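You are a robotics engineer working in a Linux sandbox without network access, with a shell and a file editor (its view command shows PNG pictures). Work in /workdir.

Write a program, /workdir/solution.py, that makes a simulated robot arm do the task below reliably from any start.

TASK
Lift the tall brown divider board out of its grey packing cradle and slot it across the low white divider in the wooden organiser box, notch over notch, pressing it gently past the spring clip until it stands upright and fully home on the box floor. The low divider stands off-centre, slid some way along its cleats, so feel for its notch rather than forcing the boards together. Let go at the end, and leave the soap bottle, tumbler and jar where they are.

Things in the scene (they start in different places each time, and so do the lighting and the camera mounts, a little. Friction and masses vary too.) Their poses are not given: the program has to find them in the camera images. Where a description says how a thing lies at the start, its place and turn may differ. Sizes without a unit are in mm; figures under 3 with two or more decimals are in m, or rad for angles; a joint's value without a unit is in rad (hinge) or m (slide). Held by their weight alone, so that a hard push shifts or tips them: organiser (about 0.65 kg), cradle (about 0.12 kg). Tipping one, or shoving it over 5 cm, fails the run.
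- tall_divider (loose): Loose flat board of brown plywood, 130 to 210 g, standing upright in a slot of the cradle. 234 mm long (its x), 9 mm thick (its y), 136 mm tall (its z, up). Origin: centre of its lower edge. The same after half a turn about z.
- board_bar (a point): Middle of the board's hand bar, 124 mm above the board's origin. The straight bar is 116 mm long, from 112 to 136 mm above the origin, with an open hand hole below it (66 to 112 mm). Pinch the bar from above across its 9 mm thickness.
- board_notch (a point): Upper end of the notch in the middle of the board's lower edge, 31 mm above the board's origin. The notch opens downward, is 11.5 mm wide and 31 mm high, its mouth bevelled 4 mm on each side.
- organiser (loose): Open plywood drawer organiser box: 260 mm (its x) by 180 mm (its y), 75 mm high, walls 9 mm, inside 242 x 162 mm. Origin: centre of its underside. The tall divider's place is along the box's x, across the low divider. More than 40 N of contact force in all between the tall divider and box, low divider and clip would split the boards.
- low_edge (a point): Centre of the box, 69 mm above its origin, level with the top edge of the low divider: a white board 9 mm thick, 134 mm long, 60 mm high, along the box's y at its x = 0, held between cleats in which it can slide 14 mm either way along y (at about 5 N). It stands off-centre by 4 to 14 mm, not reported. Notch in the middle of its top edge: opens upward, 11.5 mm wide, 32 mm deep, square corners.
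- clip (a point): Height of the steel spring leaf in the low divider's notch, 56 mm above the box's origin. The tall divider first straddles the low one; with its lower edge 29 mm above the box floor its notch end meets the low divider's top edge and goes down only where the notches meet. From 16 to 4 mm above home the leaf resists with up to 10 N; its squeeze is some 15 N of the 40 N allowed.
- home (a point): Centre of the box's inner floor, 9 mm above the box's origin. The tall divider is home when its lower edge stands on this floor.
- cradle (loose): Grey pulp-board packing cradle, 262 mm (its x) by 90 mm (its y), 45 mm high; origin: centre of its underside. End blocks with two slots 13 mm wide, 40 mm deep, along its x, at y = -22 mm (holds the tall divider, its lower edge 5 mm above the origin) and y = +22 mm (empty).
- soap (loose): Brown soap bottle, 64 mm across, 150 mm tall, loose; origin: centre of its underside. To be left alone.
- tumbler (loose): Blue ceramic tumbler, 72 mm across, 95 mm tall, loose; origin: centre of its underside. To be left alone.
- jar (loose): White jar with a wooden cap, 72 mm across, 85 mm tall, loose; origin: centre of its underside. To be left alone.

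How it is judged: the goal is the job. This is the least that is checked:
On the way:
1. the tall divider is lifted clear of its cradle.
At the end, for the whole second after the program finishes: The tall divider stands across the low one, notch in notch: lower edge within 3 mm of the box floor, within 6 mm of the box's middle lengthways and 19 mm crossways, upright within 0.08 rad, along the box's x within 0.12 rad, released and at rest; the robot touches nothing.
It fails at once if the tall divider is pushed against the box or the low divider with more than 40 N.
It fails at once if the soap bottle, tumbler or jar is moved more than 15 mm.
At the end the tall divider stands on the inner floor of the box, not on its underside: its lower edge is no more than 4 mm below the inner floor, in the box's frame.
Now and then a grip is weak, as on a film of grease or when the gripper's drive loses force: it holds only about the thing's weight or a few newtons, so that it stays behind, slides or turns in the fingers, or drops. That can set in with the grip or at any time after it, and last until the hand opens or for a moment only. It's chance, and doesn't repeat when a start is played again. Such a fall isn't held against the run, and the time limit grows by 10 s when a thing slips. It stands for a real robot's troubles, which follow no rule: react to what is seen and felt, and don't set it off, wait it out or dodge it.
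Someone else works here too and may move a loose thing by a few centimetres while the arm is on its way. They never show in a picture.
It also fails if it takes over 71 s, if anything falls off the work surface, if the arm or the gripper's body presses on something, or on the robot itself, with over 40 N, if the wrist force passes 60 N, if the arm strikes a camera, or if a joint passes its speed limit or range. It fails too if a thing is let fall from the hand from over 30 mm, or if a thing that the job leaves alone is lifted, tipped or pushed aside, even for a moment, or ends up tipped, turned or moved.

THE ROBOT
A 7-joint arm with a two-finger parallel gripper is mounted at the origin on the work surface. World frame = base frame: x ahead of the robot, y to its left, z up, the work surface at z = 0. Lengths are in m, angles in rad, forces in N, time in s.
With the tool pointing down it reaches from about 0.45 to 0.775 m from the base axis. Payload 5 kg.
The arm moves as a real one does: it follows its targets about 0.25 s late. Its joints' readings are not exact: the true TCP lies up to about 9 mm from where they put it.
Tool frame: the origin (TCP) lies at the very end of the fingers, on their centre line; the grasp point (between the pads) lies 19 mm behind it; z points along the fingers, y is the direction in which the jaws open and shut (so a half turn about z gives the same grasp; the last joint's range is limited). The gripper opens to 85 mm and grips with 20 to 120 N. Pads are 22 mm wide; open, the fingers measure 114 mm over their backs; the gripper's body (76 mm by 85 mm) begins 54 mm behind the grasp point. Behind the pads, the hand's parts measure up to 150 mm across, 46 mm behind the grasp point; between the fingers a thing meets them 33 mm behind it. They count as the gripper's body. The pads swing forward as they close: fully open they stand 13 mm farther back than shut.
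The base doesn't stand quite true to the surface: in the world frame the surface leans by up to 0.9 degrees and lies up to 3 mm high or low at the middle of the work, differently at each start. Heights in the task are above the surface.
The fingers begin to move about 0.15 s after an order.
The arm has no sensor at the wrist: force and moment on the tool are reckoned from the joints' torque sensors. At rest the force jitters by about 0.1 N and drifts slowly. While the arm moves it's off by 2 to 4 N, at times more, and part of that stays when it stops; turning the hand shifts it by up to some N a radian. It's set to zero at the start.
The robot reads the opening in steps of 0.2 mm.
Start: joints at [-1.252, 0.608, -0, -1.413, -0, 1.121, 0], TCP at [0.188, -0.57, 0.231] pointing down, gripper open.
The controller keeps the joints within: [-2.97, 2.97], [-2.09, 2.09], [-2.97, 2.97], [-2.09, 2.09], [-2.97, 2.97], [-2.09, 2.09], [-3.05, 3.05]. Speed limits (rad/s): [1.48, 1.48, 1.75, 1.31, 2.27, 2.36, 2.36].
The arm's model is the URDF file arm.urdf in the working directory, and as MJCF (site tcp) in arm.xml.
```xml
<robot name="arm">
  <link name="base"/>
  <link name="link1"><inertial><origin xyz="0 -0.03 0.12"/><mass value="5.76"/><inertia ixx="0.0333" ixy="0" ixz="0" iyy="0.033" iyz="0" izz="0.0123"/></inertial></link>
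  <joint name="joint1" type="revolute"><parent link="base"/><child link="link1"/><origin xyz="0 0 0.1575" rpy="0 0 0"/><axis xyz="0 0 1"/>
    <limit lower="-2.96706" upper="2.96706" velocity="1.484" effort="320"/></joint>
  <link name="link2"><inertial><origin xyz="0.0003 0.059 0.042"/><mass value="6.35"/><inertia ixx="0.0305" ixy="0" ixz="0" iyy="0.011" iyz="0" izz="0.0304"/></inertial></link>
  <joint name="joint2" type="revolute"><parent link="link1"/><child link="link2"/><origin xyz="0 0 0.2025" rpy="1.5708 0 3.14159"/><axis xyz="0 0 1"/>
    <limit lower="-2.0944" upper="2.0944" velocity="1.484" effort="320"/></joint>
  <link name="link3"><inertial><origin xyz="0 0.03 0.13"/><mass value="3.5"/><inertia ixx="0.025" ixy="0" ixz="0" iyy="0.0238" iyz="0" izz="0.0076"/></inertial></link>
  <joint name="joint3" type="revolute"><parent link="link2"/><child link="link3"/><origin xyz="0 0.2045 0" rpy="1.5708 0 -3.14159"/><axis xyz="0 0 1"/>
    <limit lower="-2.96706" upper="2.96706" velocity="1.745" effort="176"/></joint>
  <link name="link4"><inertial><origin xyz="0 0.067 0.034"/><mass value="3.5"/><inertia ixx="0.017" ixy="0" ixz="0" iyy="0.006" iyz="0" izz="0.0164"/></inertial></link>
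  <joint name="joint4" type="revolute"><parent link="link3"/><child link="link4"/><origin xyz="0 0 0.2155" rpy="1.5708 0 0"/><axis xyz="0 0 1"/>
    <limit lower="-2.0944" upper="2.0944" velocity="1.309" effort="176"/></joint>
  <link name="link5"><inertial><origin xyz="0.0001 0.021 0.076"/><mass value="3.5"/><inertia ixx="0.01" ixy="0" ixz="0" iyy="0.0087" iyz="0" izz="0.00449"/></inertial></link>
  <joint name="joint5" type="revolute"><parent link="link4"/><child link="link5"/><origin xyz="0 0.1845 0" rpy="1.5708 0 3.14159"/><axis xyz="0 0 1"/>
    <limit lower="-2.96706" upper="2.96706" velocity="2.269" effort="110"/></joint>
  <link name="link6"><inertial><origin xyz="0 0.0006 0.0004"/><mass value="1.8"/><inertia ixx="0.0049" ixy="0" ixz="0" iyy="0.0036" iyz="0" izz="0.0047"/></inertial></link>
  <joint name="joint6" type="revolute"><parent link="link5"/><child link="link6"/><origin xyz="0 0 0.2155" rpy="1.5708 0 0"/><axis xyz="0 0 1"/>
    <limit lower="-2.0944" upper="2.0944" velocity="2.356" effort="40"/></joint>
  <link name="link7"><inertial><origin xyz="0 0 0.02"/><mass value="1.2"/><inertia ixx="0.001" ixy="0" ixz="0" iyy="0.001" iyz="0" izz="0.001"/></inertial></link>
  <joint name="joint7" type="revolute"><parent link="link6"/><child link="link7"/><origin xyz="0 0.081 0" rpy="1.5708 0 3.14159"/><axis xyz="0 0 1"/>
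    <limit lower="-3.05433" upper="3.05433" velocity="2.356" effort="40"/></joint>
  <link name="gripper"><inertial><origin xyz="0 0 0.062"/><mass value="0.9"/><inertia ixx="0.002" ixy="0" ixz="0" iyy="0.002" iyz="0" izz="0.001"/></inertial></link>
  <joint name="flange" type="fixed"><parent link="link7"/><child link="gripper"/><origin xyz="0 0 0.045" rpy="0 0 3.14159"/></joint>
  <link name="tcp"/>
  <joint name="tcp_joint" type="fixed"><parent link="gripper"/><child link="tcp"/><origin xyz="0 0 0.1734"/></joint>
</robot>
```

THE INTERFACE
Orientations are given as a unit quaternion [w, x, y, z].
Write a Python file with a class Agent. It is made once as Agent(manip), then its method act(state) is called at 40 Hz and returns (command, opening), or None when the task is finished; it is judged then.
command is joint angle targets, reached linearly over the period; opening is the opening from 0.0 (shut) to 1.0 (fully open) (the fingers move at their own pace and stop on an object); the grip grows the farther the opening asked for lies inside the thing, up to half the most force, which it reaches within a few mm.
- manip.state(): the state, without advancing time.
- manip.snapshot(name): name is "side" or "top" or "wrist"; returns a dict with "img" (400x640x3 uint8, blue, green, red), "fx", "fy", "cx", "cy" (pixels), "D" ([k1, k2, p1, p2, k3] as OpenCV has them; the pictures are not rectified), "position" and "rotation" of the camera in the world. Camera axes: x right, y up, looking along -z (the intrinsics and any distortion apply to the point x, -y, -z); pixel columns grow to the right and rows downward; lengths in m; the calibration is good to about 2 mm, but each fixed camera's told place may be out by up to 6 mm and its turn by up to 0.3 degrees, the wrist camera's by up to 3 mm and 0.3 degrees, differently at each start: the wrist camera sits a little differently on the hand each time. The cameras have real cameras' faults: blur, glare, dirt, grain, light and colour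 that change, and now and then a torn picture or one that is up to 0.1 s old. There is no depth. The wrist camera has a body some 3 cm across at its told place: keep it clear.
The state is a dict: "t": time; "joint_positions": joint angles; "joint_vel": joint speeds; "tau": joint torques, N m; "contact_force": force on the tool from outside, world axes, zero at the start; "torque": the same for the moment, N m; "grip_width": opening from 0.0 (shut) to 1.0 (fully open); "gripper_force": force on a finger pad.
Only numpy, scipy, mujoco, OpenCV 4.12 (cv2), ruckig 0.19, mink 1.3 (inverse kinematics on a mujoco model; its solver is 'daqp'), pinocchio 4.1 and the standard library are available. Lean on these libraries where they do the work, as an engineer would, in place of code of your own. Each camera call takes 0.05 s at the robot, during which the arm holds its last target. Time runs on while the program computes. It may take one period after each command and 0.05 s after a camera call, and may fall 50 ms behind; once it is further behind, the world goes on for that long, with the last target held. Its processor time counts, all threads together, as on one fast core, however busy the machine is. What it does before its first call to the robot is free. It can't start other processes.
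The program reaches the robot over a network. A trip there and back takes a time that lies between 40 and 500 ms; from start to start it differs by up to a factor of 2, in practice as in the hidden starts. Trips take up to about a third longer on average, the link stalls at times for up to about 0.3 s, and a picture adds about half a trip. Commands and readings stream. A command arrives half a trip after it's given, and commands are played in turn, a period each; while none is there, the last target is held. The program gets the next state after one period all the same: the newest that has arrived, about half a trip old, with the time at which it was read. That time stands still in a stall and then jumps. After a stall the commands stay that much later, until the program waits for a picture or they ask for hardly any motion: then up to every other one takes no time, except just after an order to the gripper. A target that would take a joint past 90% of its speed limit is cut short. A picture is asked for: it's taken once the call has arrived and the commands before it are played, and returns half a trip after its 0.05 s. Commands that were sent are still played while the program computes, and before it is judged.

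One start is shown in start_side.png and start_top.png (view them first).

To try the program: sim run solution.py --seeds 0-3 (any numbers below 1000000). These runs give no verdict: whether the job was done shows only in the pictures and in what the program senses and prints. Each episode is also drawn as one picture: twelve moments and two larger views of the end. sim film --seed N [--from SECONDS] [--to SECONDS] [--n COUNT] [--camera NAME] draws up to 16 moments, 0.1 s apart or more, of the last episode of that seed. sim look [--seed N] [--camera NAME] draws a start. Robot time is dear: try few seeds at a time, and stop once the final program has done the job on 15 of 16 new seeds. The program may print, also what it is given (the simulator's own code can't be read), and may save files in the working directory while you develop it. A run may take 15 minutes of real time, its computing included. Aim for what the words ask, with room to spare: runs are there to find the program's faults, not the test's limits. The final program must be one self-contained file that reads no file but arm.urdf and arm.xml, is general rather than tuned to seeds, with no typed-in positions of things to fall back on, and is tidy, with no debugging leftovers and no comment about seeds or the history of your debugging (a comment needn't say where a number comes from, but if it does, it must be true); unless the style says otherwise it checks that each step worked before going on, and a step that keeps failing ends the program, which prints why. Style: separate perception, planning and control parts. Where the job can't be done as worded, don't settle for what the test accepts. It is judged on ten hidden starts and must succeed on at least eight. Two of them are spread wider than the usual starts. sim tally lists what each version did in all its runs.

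View /workdir/start_side.png

View /workdir/start_top.png

```bash
cd /workdir; ls -la; cat arm.xml; sim --help; sim run --help; sim look --help; sim film --help; nproc; python -V
```

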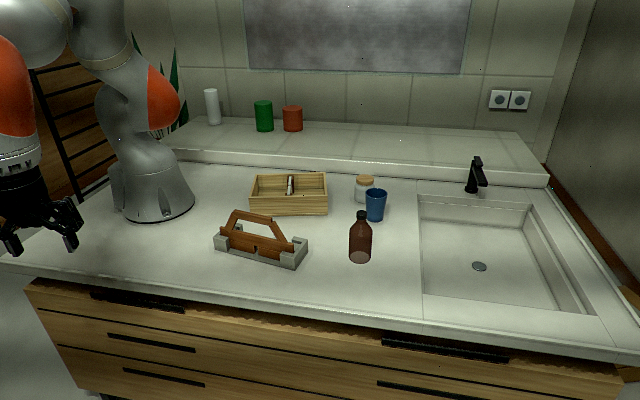

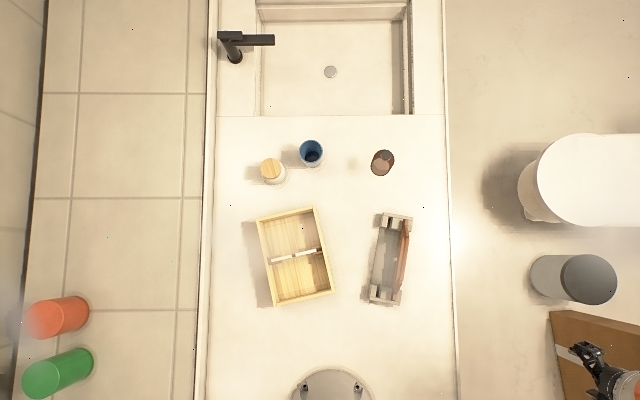

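```text
total 696
drwxr-xr-x  3 agent agent   4096 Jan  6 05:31 .
drwxr-xr-x 23 root  root    4096 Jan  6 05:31 ..
-rw-r--r--  1 agent agent   3293 Jan  1  1970 arm.urdf
-rw-r--r--  1 agent agent   2247 Jan  1  1970 arm.xml
drwxr-xr-x  2 agent agent   4096 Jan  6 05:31 pics
-rw-r--r--  1 agent agent 416031 Jan  1  1970 start_side.png
-rw-r--r--  1 agent agent 271053 Jan  1  1970 start_top.png
<mujoco model="arm">
  <compiler angle="radian" eulerseq="XYZ"/>
  <worldbody>
    <body name="link1" pos="0 0 0.1575" euler="0 0 0">
      <joint name="joint1" axis="0 0 1" range="-2.96706 2.96706" armature="6.59"/>
      <inertial pos="0 -0.03 0.12" mass="5.76" fullinertia="0.0333 0.033 0.0123 0 0 0"/>
      <body name="link2" pos="0 0 0.2025" euler="1.5708 0 3.14159">
        <joint name="joint2" axis="0 0 1" range="-2.0944 2.0944" armature="6.58"/>
        <inertial pos="0.0003 0.059 0.042" mass="6.35" fullinertia="0.0305 0.011 0.0304 0 0 0"/>
        <body name="link3" pos="0 0.2045 0" euler="1.5708 0 -3.14159">
          <joint name="joint3" axis="0 0 1" range="-2.96706 2.96706" armature="3.12"/>
          <inertial pos="0 0.03 0.13" mass="3.5" fullinertia="0.025 0.0238 0.0076 0 0 0"/>
          <body name="link4" pos="0 0 0.2155" euler="1.5708 0 0">
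            <joint name="joint4" axis="0 0 1" range="-2.0944 2.0944" armature="3.12"/>
            <inertial pos="0 0.067 0.034" mass="3.5" fullinertia="0.017 0.006 0.0164 0 0 0"/>
            <body name="link5" pos="0 0.1845 0" euler="1.5708 0 3.14159">
              <joint name="joint5" axis="0 0 1" range="-2.96706 2.96706" armature="1.76"/>
              <inertial pos="0.0001 0.021 0.076" mass="3.5" fullinertia="0.01 0.0087 0.00449 0 0 0"/>
              <body name="link6" pos="0 0 0.2155" euler="1.5708 0 0">
                <joint name="joint6" axis="0 0 1" range="-2.0944 2.0944" armature="0.512"/>
                <inertial pos="0 0.0006 0.0004" mass="1.8" fullinertia="0.0049 0.0036 0.0047 0 0 0"/>
                <body name="link7" pos="0 0.081 0" euler="1.5708 0 3.14159">
                  <joint name="joint7" axis="0 0 1" range="-3.05433 3.05433" armature="0.504"/>
                  <inertial pos="0 0 0.02" mass="1.2" fullinertia="0.001 0.001 0.001 0 0 0"/>
                  <body name="gripper" pos="0 0 0.045" euler="0 0 3.14159">
                    <inertial pos="0 0 0.062" mass="0.9" diaginertia="0.002 0.002 0.001"/>
                    <site name="tcp" pos="0 0 0.1734"/>
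                  </body>
                </body>
              </body>
            </body>
          </body>
        </body>
      </body>
    </body>
  </worldbody>
</mujoco>usage: sim [-h] {run,look,film,tally} ...

positional arguments:
  {run,look,film,tally}

options:
  -h, --help            show this help message and exit
usage: sim run [-h] [--seeds SEEDS] [--film] program

positional arguments:
  program

options:
  -h, --help     show this help message and exit
  --seeds SEEDS
  --film
usage: sim look [-h] [--seed SEED] [--camera CAMERA]

options:
  -h, --help       show this help message and exit
  --seed SEED
  --camera CAMERA
usage: sim film [-h] [--seed SEED] [--from START] [--to STOP] [--n N]
                [--camera CAMERA]

options:
  -h, --help       show this help message and exit
  --seed SEED
  --from START
  --to STOP
  --n N
  --camera CAMERA
4
Python 3.13.15
```

```bash
cd /workdir; for s in 1 2 3; do sim look --seed $s; done; sim look --seed 1 --camera wrist; ls pics; sim tally
```

```bash
cd /workdir; python -c "
import cv2
a=cv2.imread('start_side.png')[150:290,190:410];b=cv2.imread('start_top.png')[180:320,230:450]
cv2.imwrite('z.png',cv2.resize(cv2.vconcat([a,b]),None,fx=5,fy=5,interpolation=cv2.INTER_CUBIC))"; pip list 2>/dev/null
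```

View /workdir/z.png

```text
picture: /workdir/pics/look_1.png
picture: /workdir/pics/look_2.png
picture: /workdir/pics/look_3.png
picture: /workdir/pics/look_4.png
look_1.png
look_2.png
look_3.png
look_4.png
no runs yet
```

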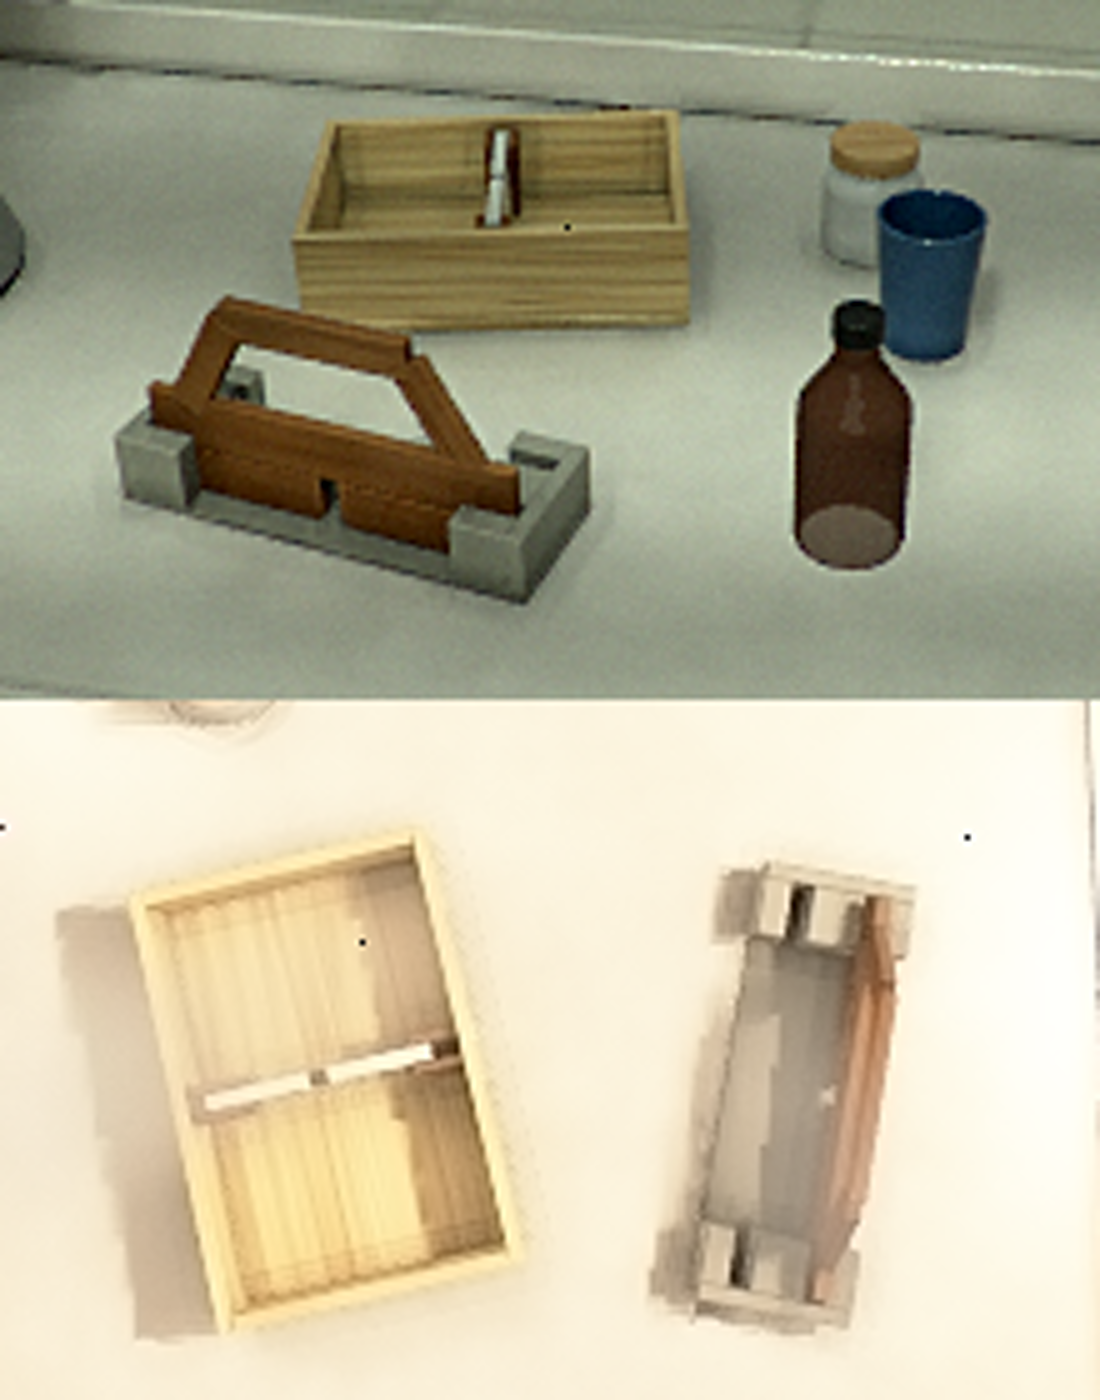

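View /workdir/pics/look_1.png

View /workdir/pics/look_2.png

View /workdir/pics/look_4.png

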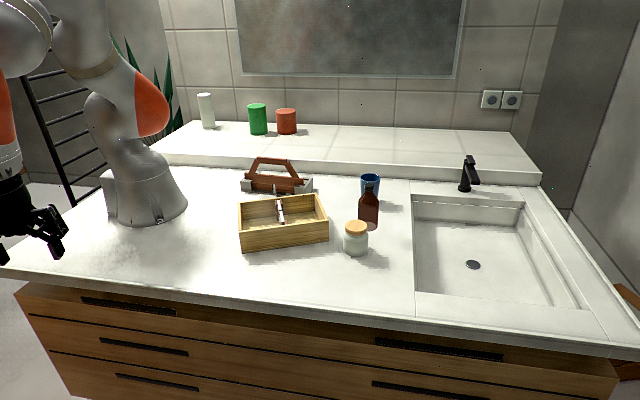

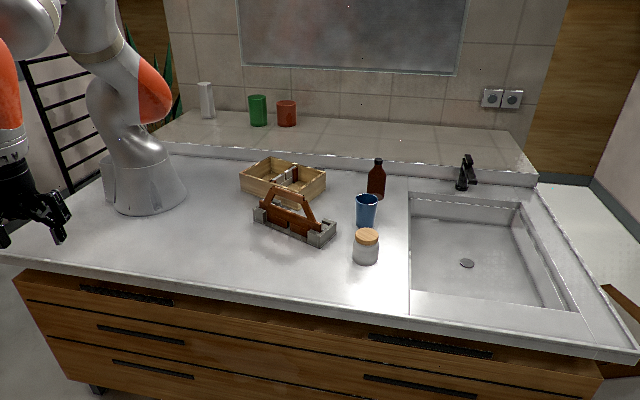

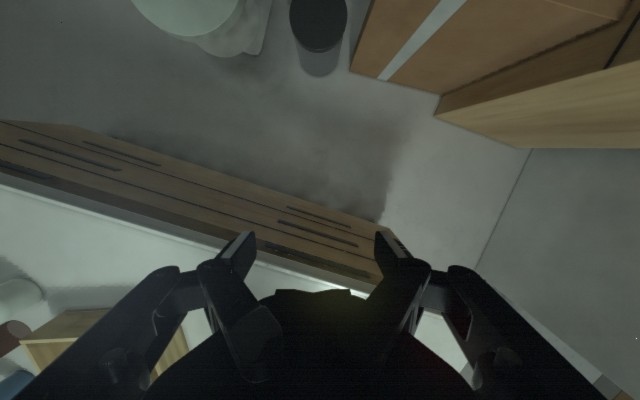

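```bash
cd /workdir; mkdir -p data; cat > probe.py <<'E'
import pickle,time,numpy as np,glob
class Agent:
    def __init__(s,m): s.m=m; s.n=0; s.log=[]
    def act(s,st):
        s.log.append(st)
        if s.n==0:
            s.d={}
            for c in ('side','top','wrist'):
                s.d[c]=s.m.snapshot(c); print(c,s.m.state()['t'])
            s.q=np.array(st['joint_positions'])
        s.n+=1
        if s.n>5:
            s.d['log']=s.log
            print([l['t'] for l in s.log])
            pickle.dump(s.d,open('data/p%02d.pkl'%len(glob.glob('data/p*.pkl')),'wb')); return None
        return s.q,1.0
E
sim run probe.py --seeds 0; ls data; python -c "
import pickle,numpy as np
np.set_printoptions(precision=4,suppress=True)
d=pickle.load(open('data/p00.pkl','rb'))
for c in ('side','top','wrist'): print(c,{k:v for k,v in d[c].items() if k!='img'})
print(d['log'][0])"
```

```text
seed 0: ran (1.97 s)
  peaks (forces smoothed over 0.04 s; joint_speed as a share of its limit): {'wrist_N': 0.03, 'joint_speed': 0.0}
  printed:
    side 0.125
    top 0.2667
    wrist 0.45
    [0.0, 0.475, 0.5, 0.5333, 0.5583, 0.5833]
seed 0 drawn, picture: /workdir/pics/film_1_0.png
1 run
p00.pkl
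side {'fx': 366.18, 'fy': 366.23, 'cx': 321.49, 'cy': 195.12, 'D': array([-0.033 ,  0.0374,  0.0003, -0.0001, -0.013 ]), 'position': array([ 0.8175, -1.0044,  0.6239]), 'rotation': array([0.8488, 0.5189, 0.0484, 0.0892])}
top {'fx': 393.3, 'fy': 393.3, 'cx': 324.5, 'cy': 206.6, 'D': array([0.0516, 0.    , 0.    , 0.    , 0.    ]), 'position': array([ 0.4335, -0.0198,  1.2297]), 'rotation': array([-0.702 , -0.0591,  0.0549,  0.7076])}
wrist {'fx': 197.18666666666664, 'fy': 196.74, 'cx': 317.84666666666664, 'cy': 198.37333333333333, 'D': array([0., 0., 0., 0., 0.]), 'position': array([ 0.2097, -0.6328,  0.3741]), 'rotation': array([-0.1569,  0.0214, -0.1331,  0.9784])}
{'t': 0.0, 'joint_positions': array([-1.252 ,  0.6078,  0.    , -1.4132, -0.    ,  1.1206,  0.    ]), 'joint_vel': array([-0.0015, -0.0005, -0.0011,  0.    ,  0.0008,  0.003 ,  0.    ]), 'tau': array([ -0.1334, -57.9015,  -0.473 ,  24.0949,  -0.6533,  -0.0334,
         0.0074]), 'contact_force': array([0., 0., 0.]), 'torque': array([-0.0038, -0.0024, -0.0057]), 'gripper_force': 0.0, 'grip_width': 0.9994379391100702}
```

```bash
cd /workdir; rm pics/look*; for s in $(seq 1 16); do sim look --seed $s --camera top; done >/tmp/o; tail -1 /tmp/o; python -c "
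import cv2,numpy as np
fs=[l.split()[-1] for l in open('/tmp/o')]
im=[cv2.resize(cv2.imread(f)[100:380,180:480],None,fx=1.3,fy=1.3) for f in fs]
cv2.imwrite('z.png',cv2.vconcat([cv2.hconcat(im[i:i+4]) for i in range(0,16,4)]))
import pickle,mujoco
from scipy.spatial.transform import Rotation as R
np.set_printoptions(precision=4,suppress=True)
d=pickle.load(open('data/p00.pkl','rb'))
m=mujoco.MjModel.from_xml_path('arm.xml');D=mujoco.MjData(m);D.qpos[:]=d['log'][1]['joint_positions'];mujoco.mj_forward(m,D)
p=D.site_xpos[0];Rt=D.site_xmat[0].reshape(3,3);print(p,Rt)
w=d['wrist'];print(Rt.T@(w['position']-p),Rt.T@R.from_quat(w['rotation'],scalar_first=True).as_matrix())
"
```

View /workdir/z.png

```text
picture: /workdir/pics/look_20.png
[ 0.1881 -0.5698  0.2313] [[ 0.3135 -0.9496 -0.    ]
 [-0.9496 -0.3135  0.    ]
 [-0.     -0.     -1.    ]]
[ 0.0667 -0.0008 -0.1428] [[-0.0008  0.9637  0.2671]
 [ 1.      0.0008  0.0001]
 [-0.0001  0.2671 -0.9637]]
```

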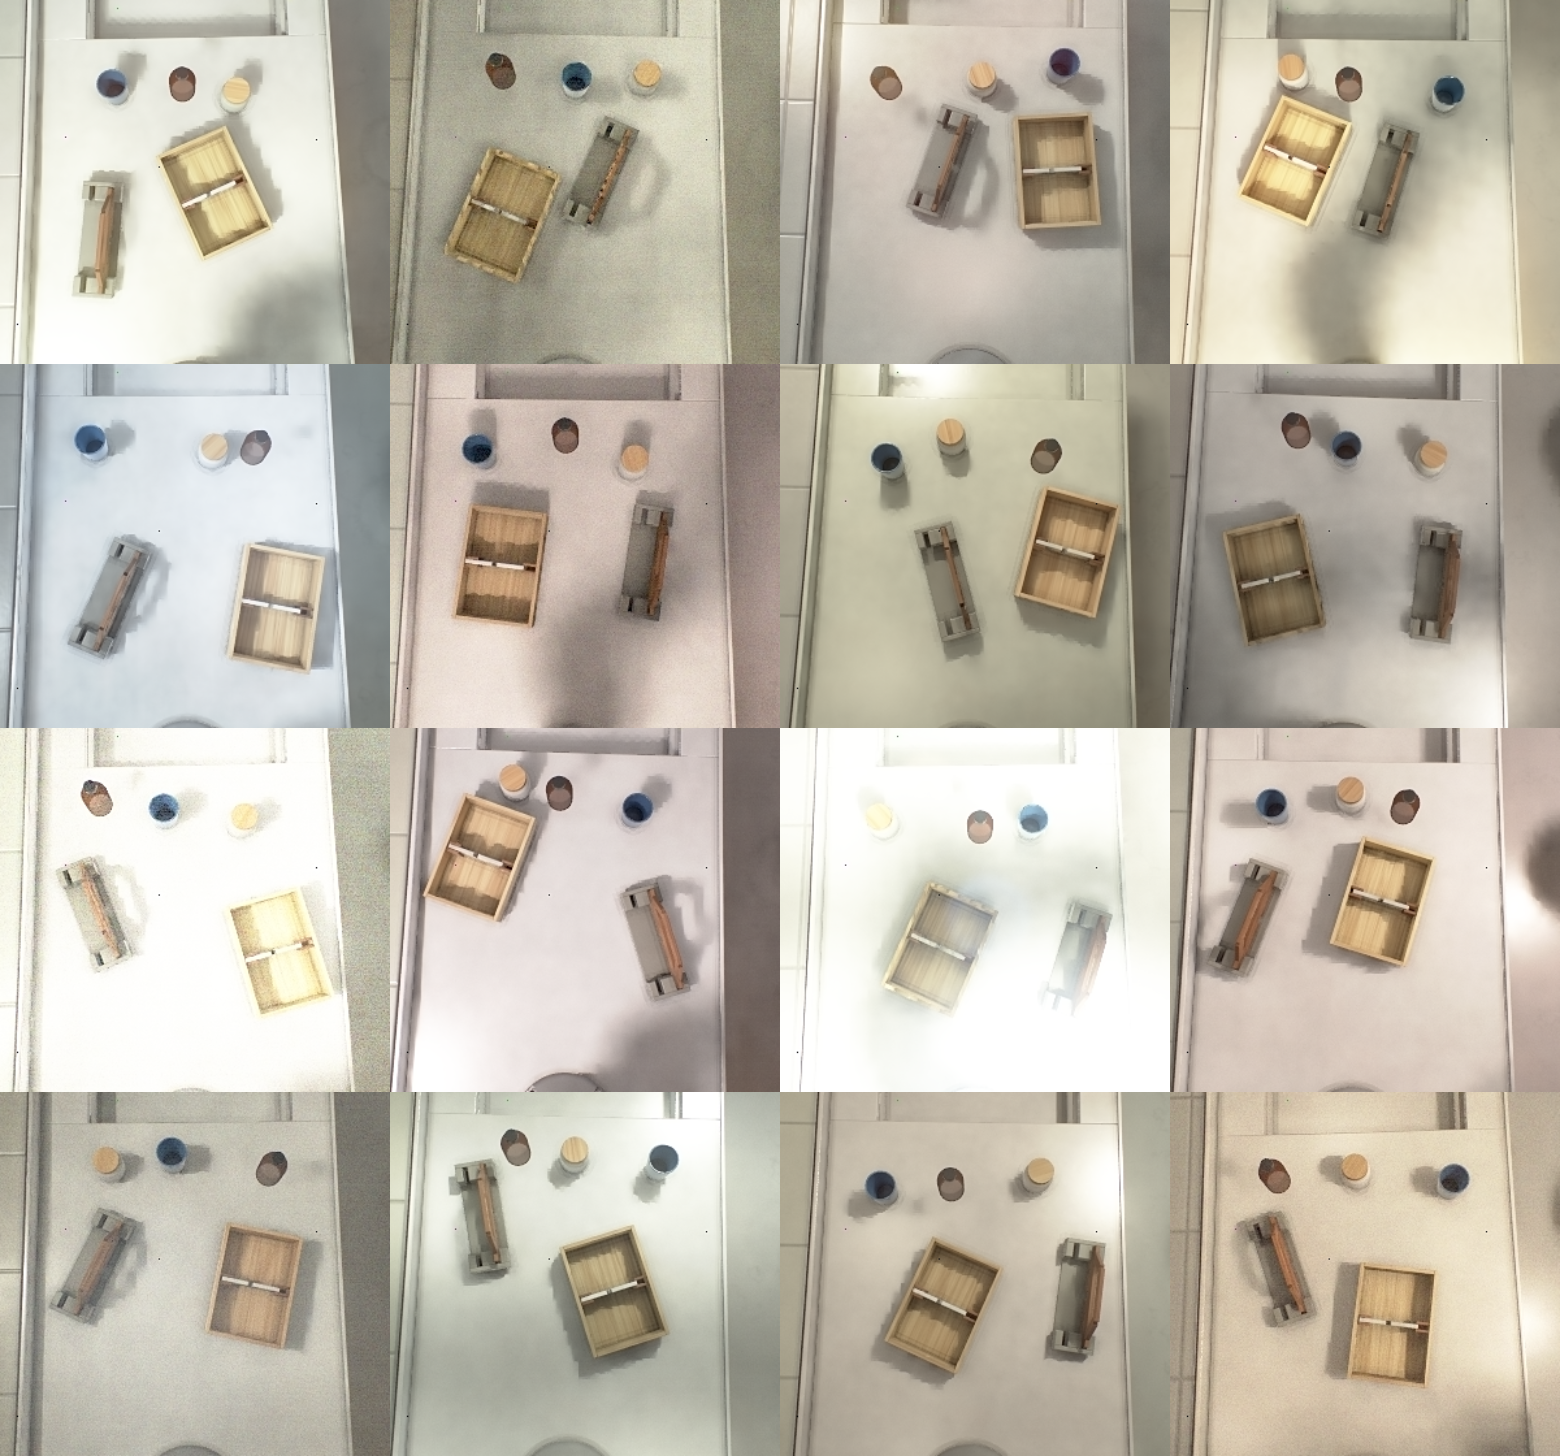

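```bash
cd /workdir; cat > lib.py <<'E'
import numpy as np, cv2, mujoco, mink, pickle
from ruckig import Ruckig, InputParameter, Trajectory
from scipy.spatial.transform import Rotation
np.set_printoptions(precision=4,suppress=True,linewidth=160)
DT=0.025
class View:
    def __init__(s,d):
        s.img=d['img']; s.K=np.array([[d['fx'],0,d['cx']],[0,d['fy'],d['cy']],[0,0,1.]]); s.D=np.array(d['D'],float)
        s.p=np.array(d['position']); s.R=Rotation.from_quat(d['rotation'],scalar_first=True).as_matrix()@np.diag([1,-1,-1.])
    def proj(s,P):
        c=(np.atleast_2d(P)-s.p)@s.R
        return cv2.projectPoints(c,np.zeros(3),np.zeros(3),s.K,s.D)[0][:,0]
    def ray(s,uv):
        n=cv2.undistortPoints(np.array([[uv]],float),s.K,s.D)[0,0]; return s.R@np.r_[n,1]
    def back(s,uv,z):
        r=s.ray(uv); return s.p+r*(z-s.p[2])/r[2]
def down(yaw): return Rotation.from_euler('z',yaw).as_matrix()@np.diag([1,-1,-1.])
class Kin:
    def __init__(s):
        s.m=mujoco.MjModel.from_xml_path('arm.xml'); s.c=mink.Configuration(s.m); s.t=mink.FrameTask('tcp','site',1.,.5)
        s.post=mink.PostureTask(s.m,[0,0,1.,0,0,0,0]); s.post.set_target(np.zeros(7))
    def fk(s,q):
        s.c.update(np.array(q)); T=s.c.get_transform_frame_to_world('tcp','site').as_matrix(); return T[:3,3].copy(),T[:3,:3].copy()
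    def ik(s,p,R,q,n=3):
        s.c.update(np.array(q)); s.t.set_target(mink.SE3.from_rotation_and_translation(mink.SO3.from_matrix(R),np.array(p,float)))
        for _ in range(n): s.c.integrate_inplace(mink.solve_ik(s.c,[s.t,s.post],1.,'daqp',damping=1e-6),1.)
        return s.c.q.copy()
def profile(a,b,v,acc,jerk):
    n=len(a);i=InputParameter(n); i.current_position=list(a); i.target_position=list(b); i.max_velocity=list(v); i.max_acceleration=list(acc); i.max_jerk=list(jerk)
    import ruckig; i.synchronization=ruckig.Synchronization.Phase
    tr=Trajectory(n); Ruckig(n).calculate(i,tr)
    return [np.array(tr.at_time(min(t,tr.duration))[0]) for t in np.arange(DT,tr.duration+DT,DT)]
class Base:
    def __init__(s,m): s.m=m; s.k=Kin(); s.g=None; s.log=[]; s.shots=[]; s.op=1.
    def act(s,st):
        s.st=st
        if s.g is None: s.q=np.array(st['joint_positions']); s.g=s.run()
        try: next(s.g)
        except StopIteration:
            pickle.dump(dict(log=s.log,shots=s.shots),open(s.out,'wb')); return None
        s.log.append((st,s.q.copy(),s.op)); return s.q,s.op
    def wait(s,t):
        for _ in range(int(t/DT)): yield
    def jmove(s,x):
        q=s.k.ik(x[:3],down(x[3]),s.q,30)
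        for s.q in profile(s.q,q,[1.]*7,[2.]*7,[10.]*7): yield
        s.x=np.array(x,float)
    def lmove(s,x,v=.25):
        for p in profile(s.x,x,[v]*3+[1.],[.6]*3+[2.],[4.]*3+[10.]):
            s.x=p; s.q=s.k.ik(p[:3],down(p[3]),s.q,2); yield
    def shot(s,c,tag=''):
        d=s.m.snapshot(c); s.shots.append((c,tag,d,s.m.state())); return d
E
python -c "
from lib import *
d=pickle.load(open('data/p00.pkl','rb'));v=View(d['top']);s=View(d['side'])
P=np.array([v.back((230+x/5-.4,180+(y-700)/5-.4),.075) for x,y in [(130,897),(418,828),(524,1258),(224,1335)]]);print(P,P.mean(0));e=P[0]+P[1]-P[2]-P[3];print(np.arctan2(e[1],e[0]))
P=np.array([v.back((230+x/5-.4,180+(y-700)/5-.4),.071) for x,y in [(875,897),(820,1300)]]);print(P,P.mean(0));e=P[0]-P[1];print(np.arctan2(e[1],e[0]))
cv2.imwrite('z.png',cv2.hconcat([d['top']['img'],d['side']['img']]))
"
```

View /workdir/z.png

```text
[[ 0.586   0.1904  0.075 ]
 [ 0.626   0.02    0.075 ]
 [ 0.3755 -0.0402  0.075 ]
 [ 0.3342  0.1311  0.075 ]] [0.4804 0.0753 0.075 ]
0.2335776697281977
[[ 0.583  -0.2504  0.071 ]
 [ 0.3511 -0.2092  0.071 ]] [ 0.467  -0.2298  0.071 ]
-0.17580250836069958
```

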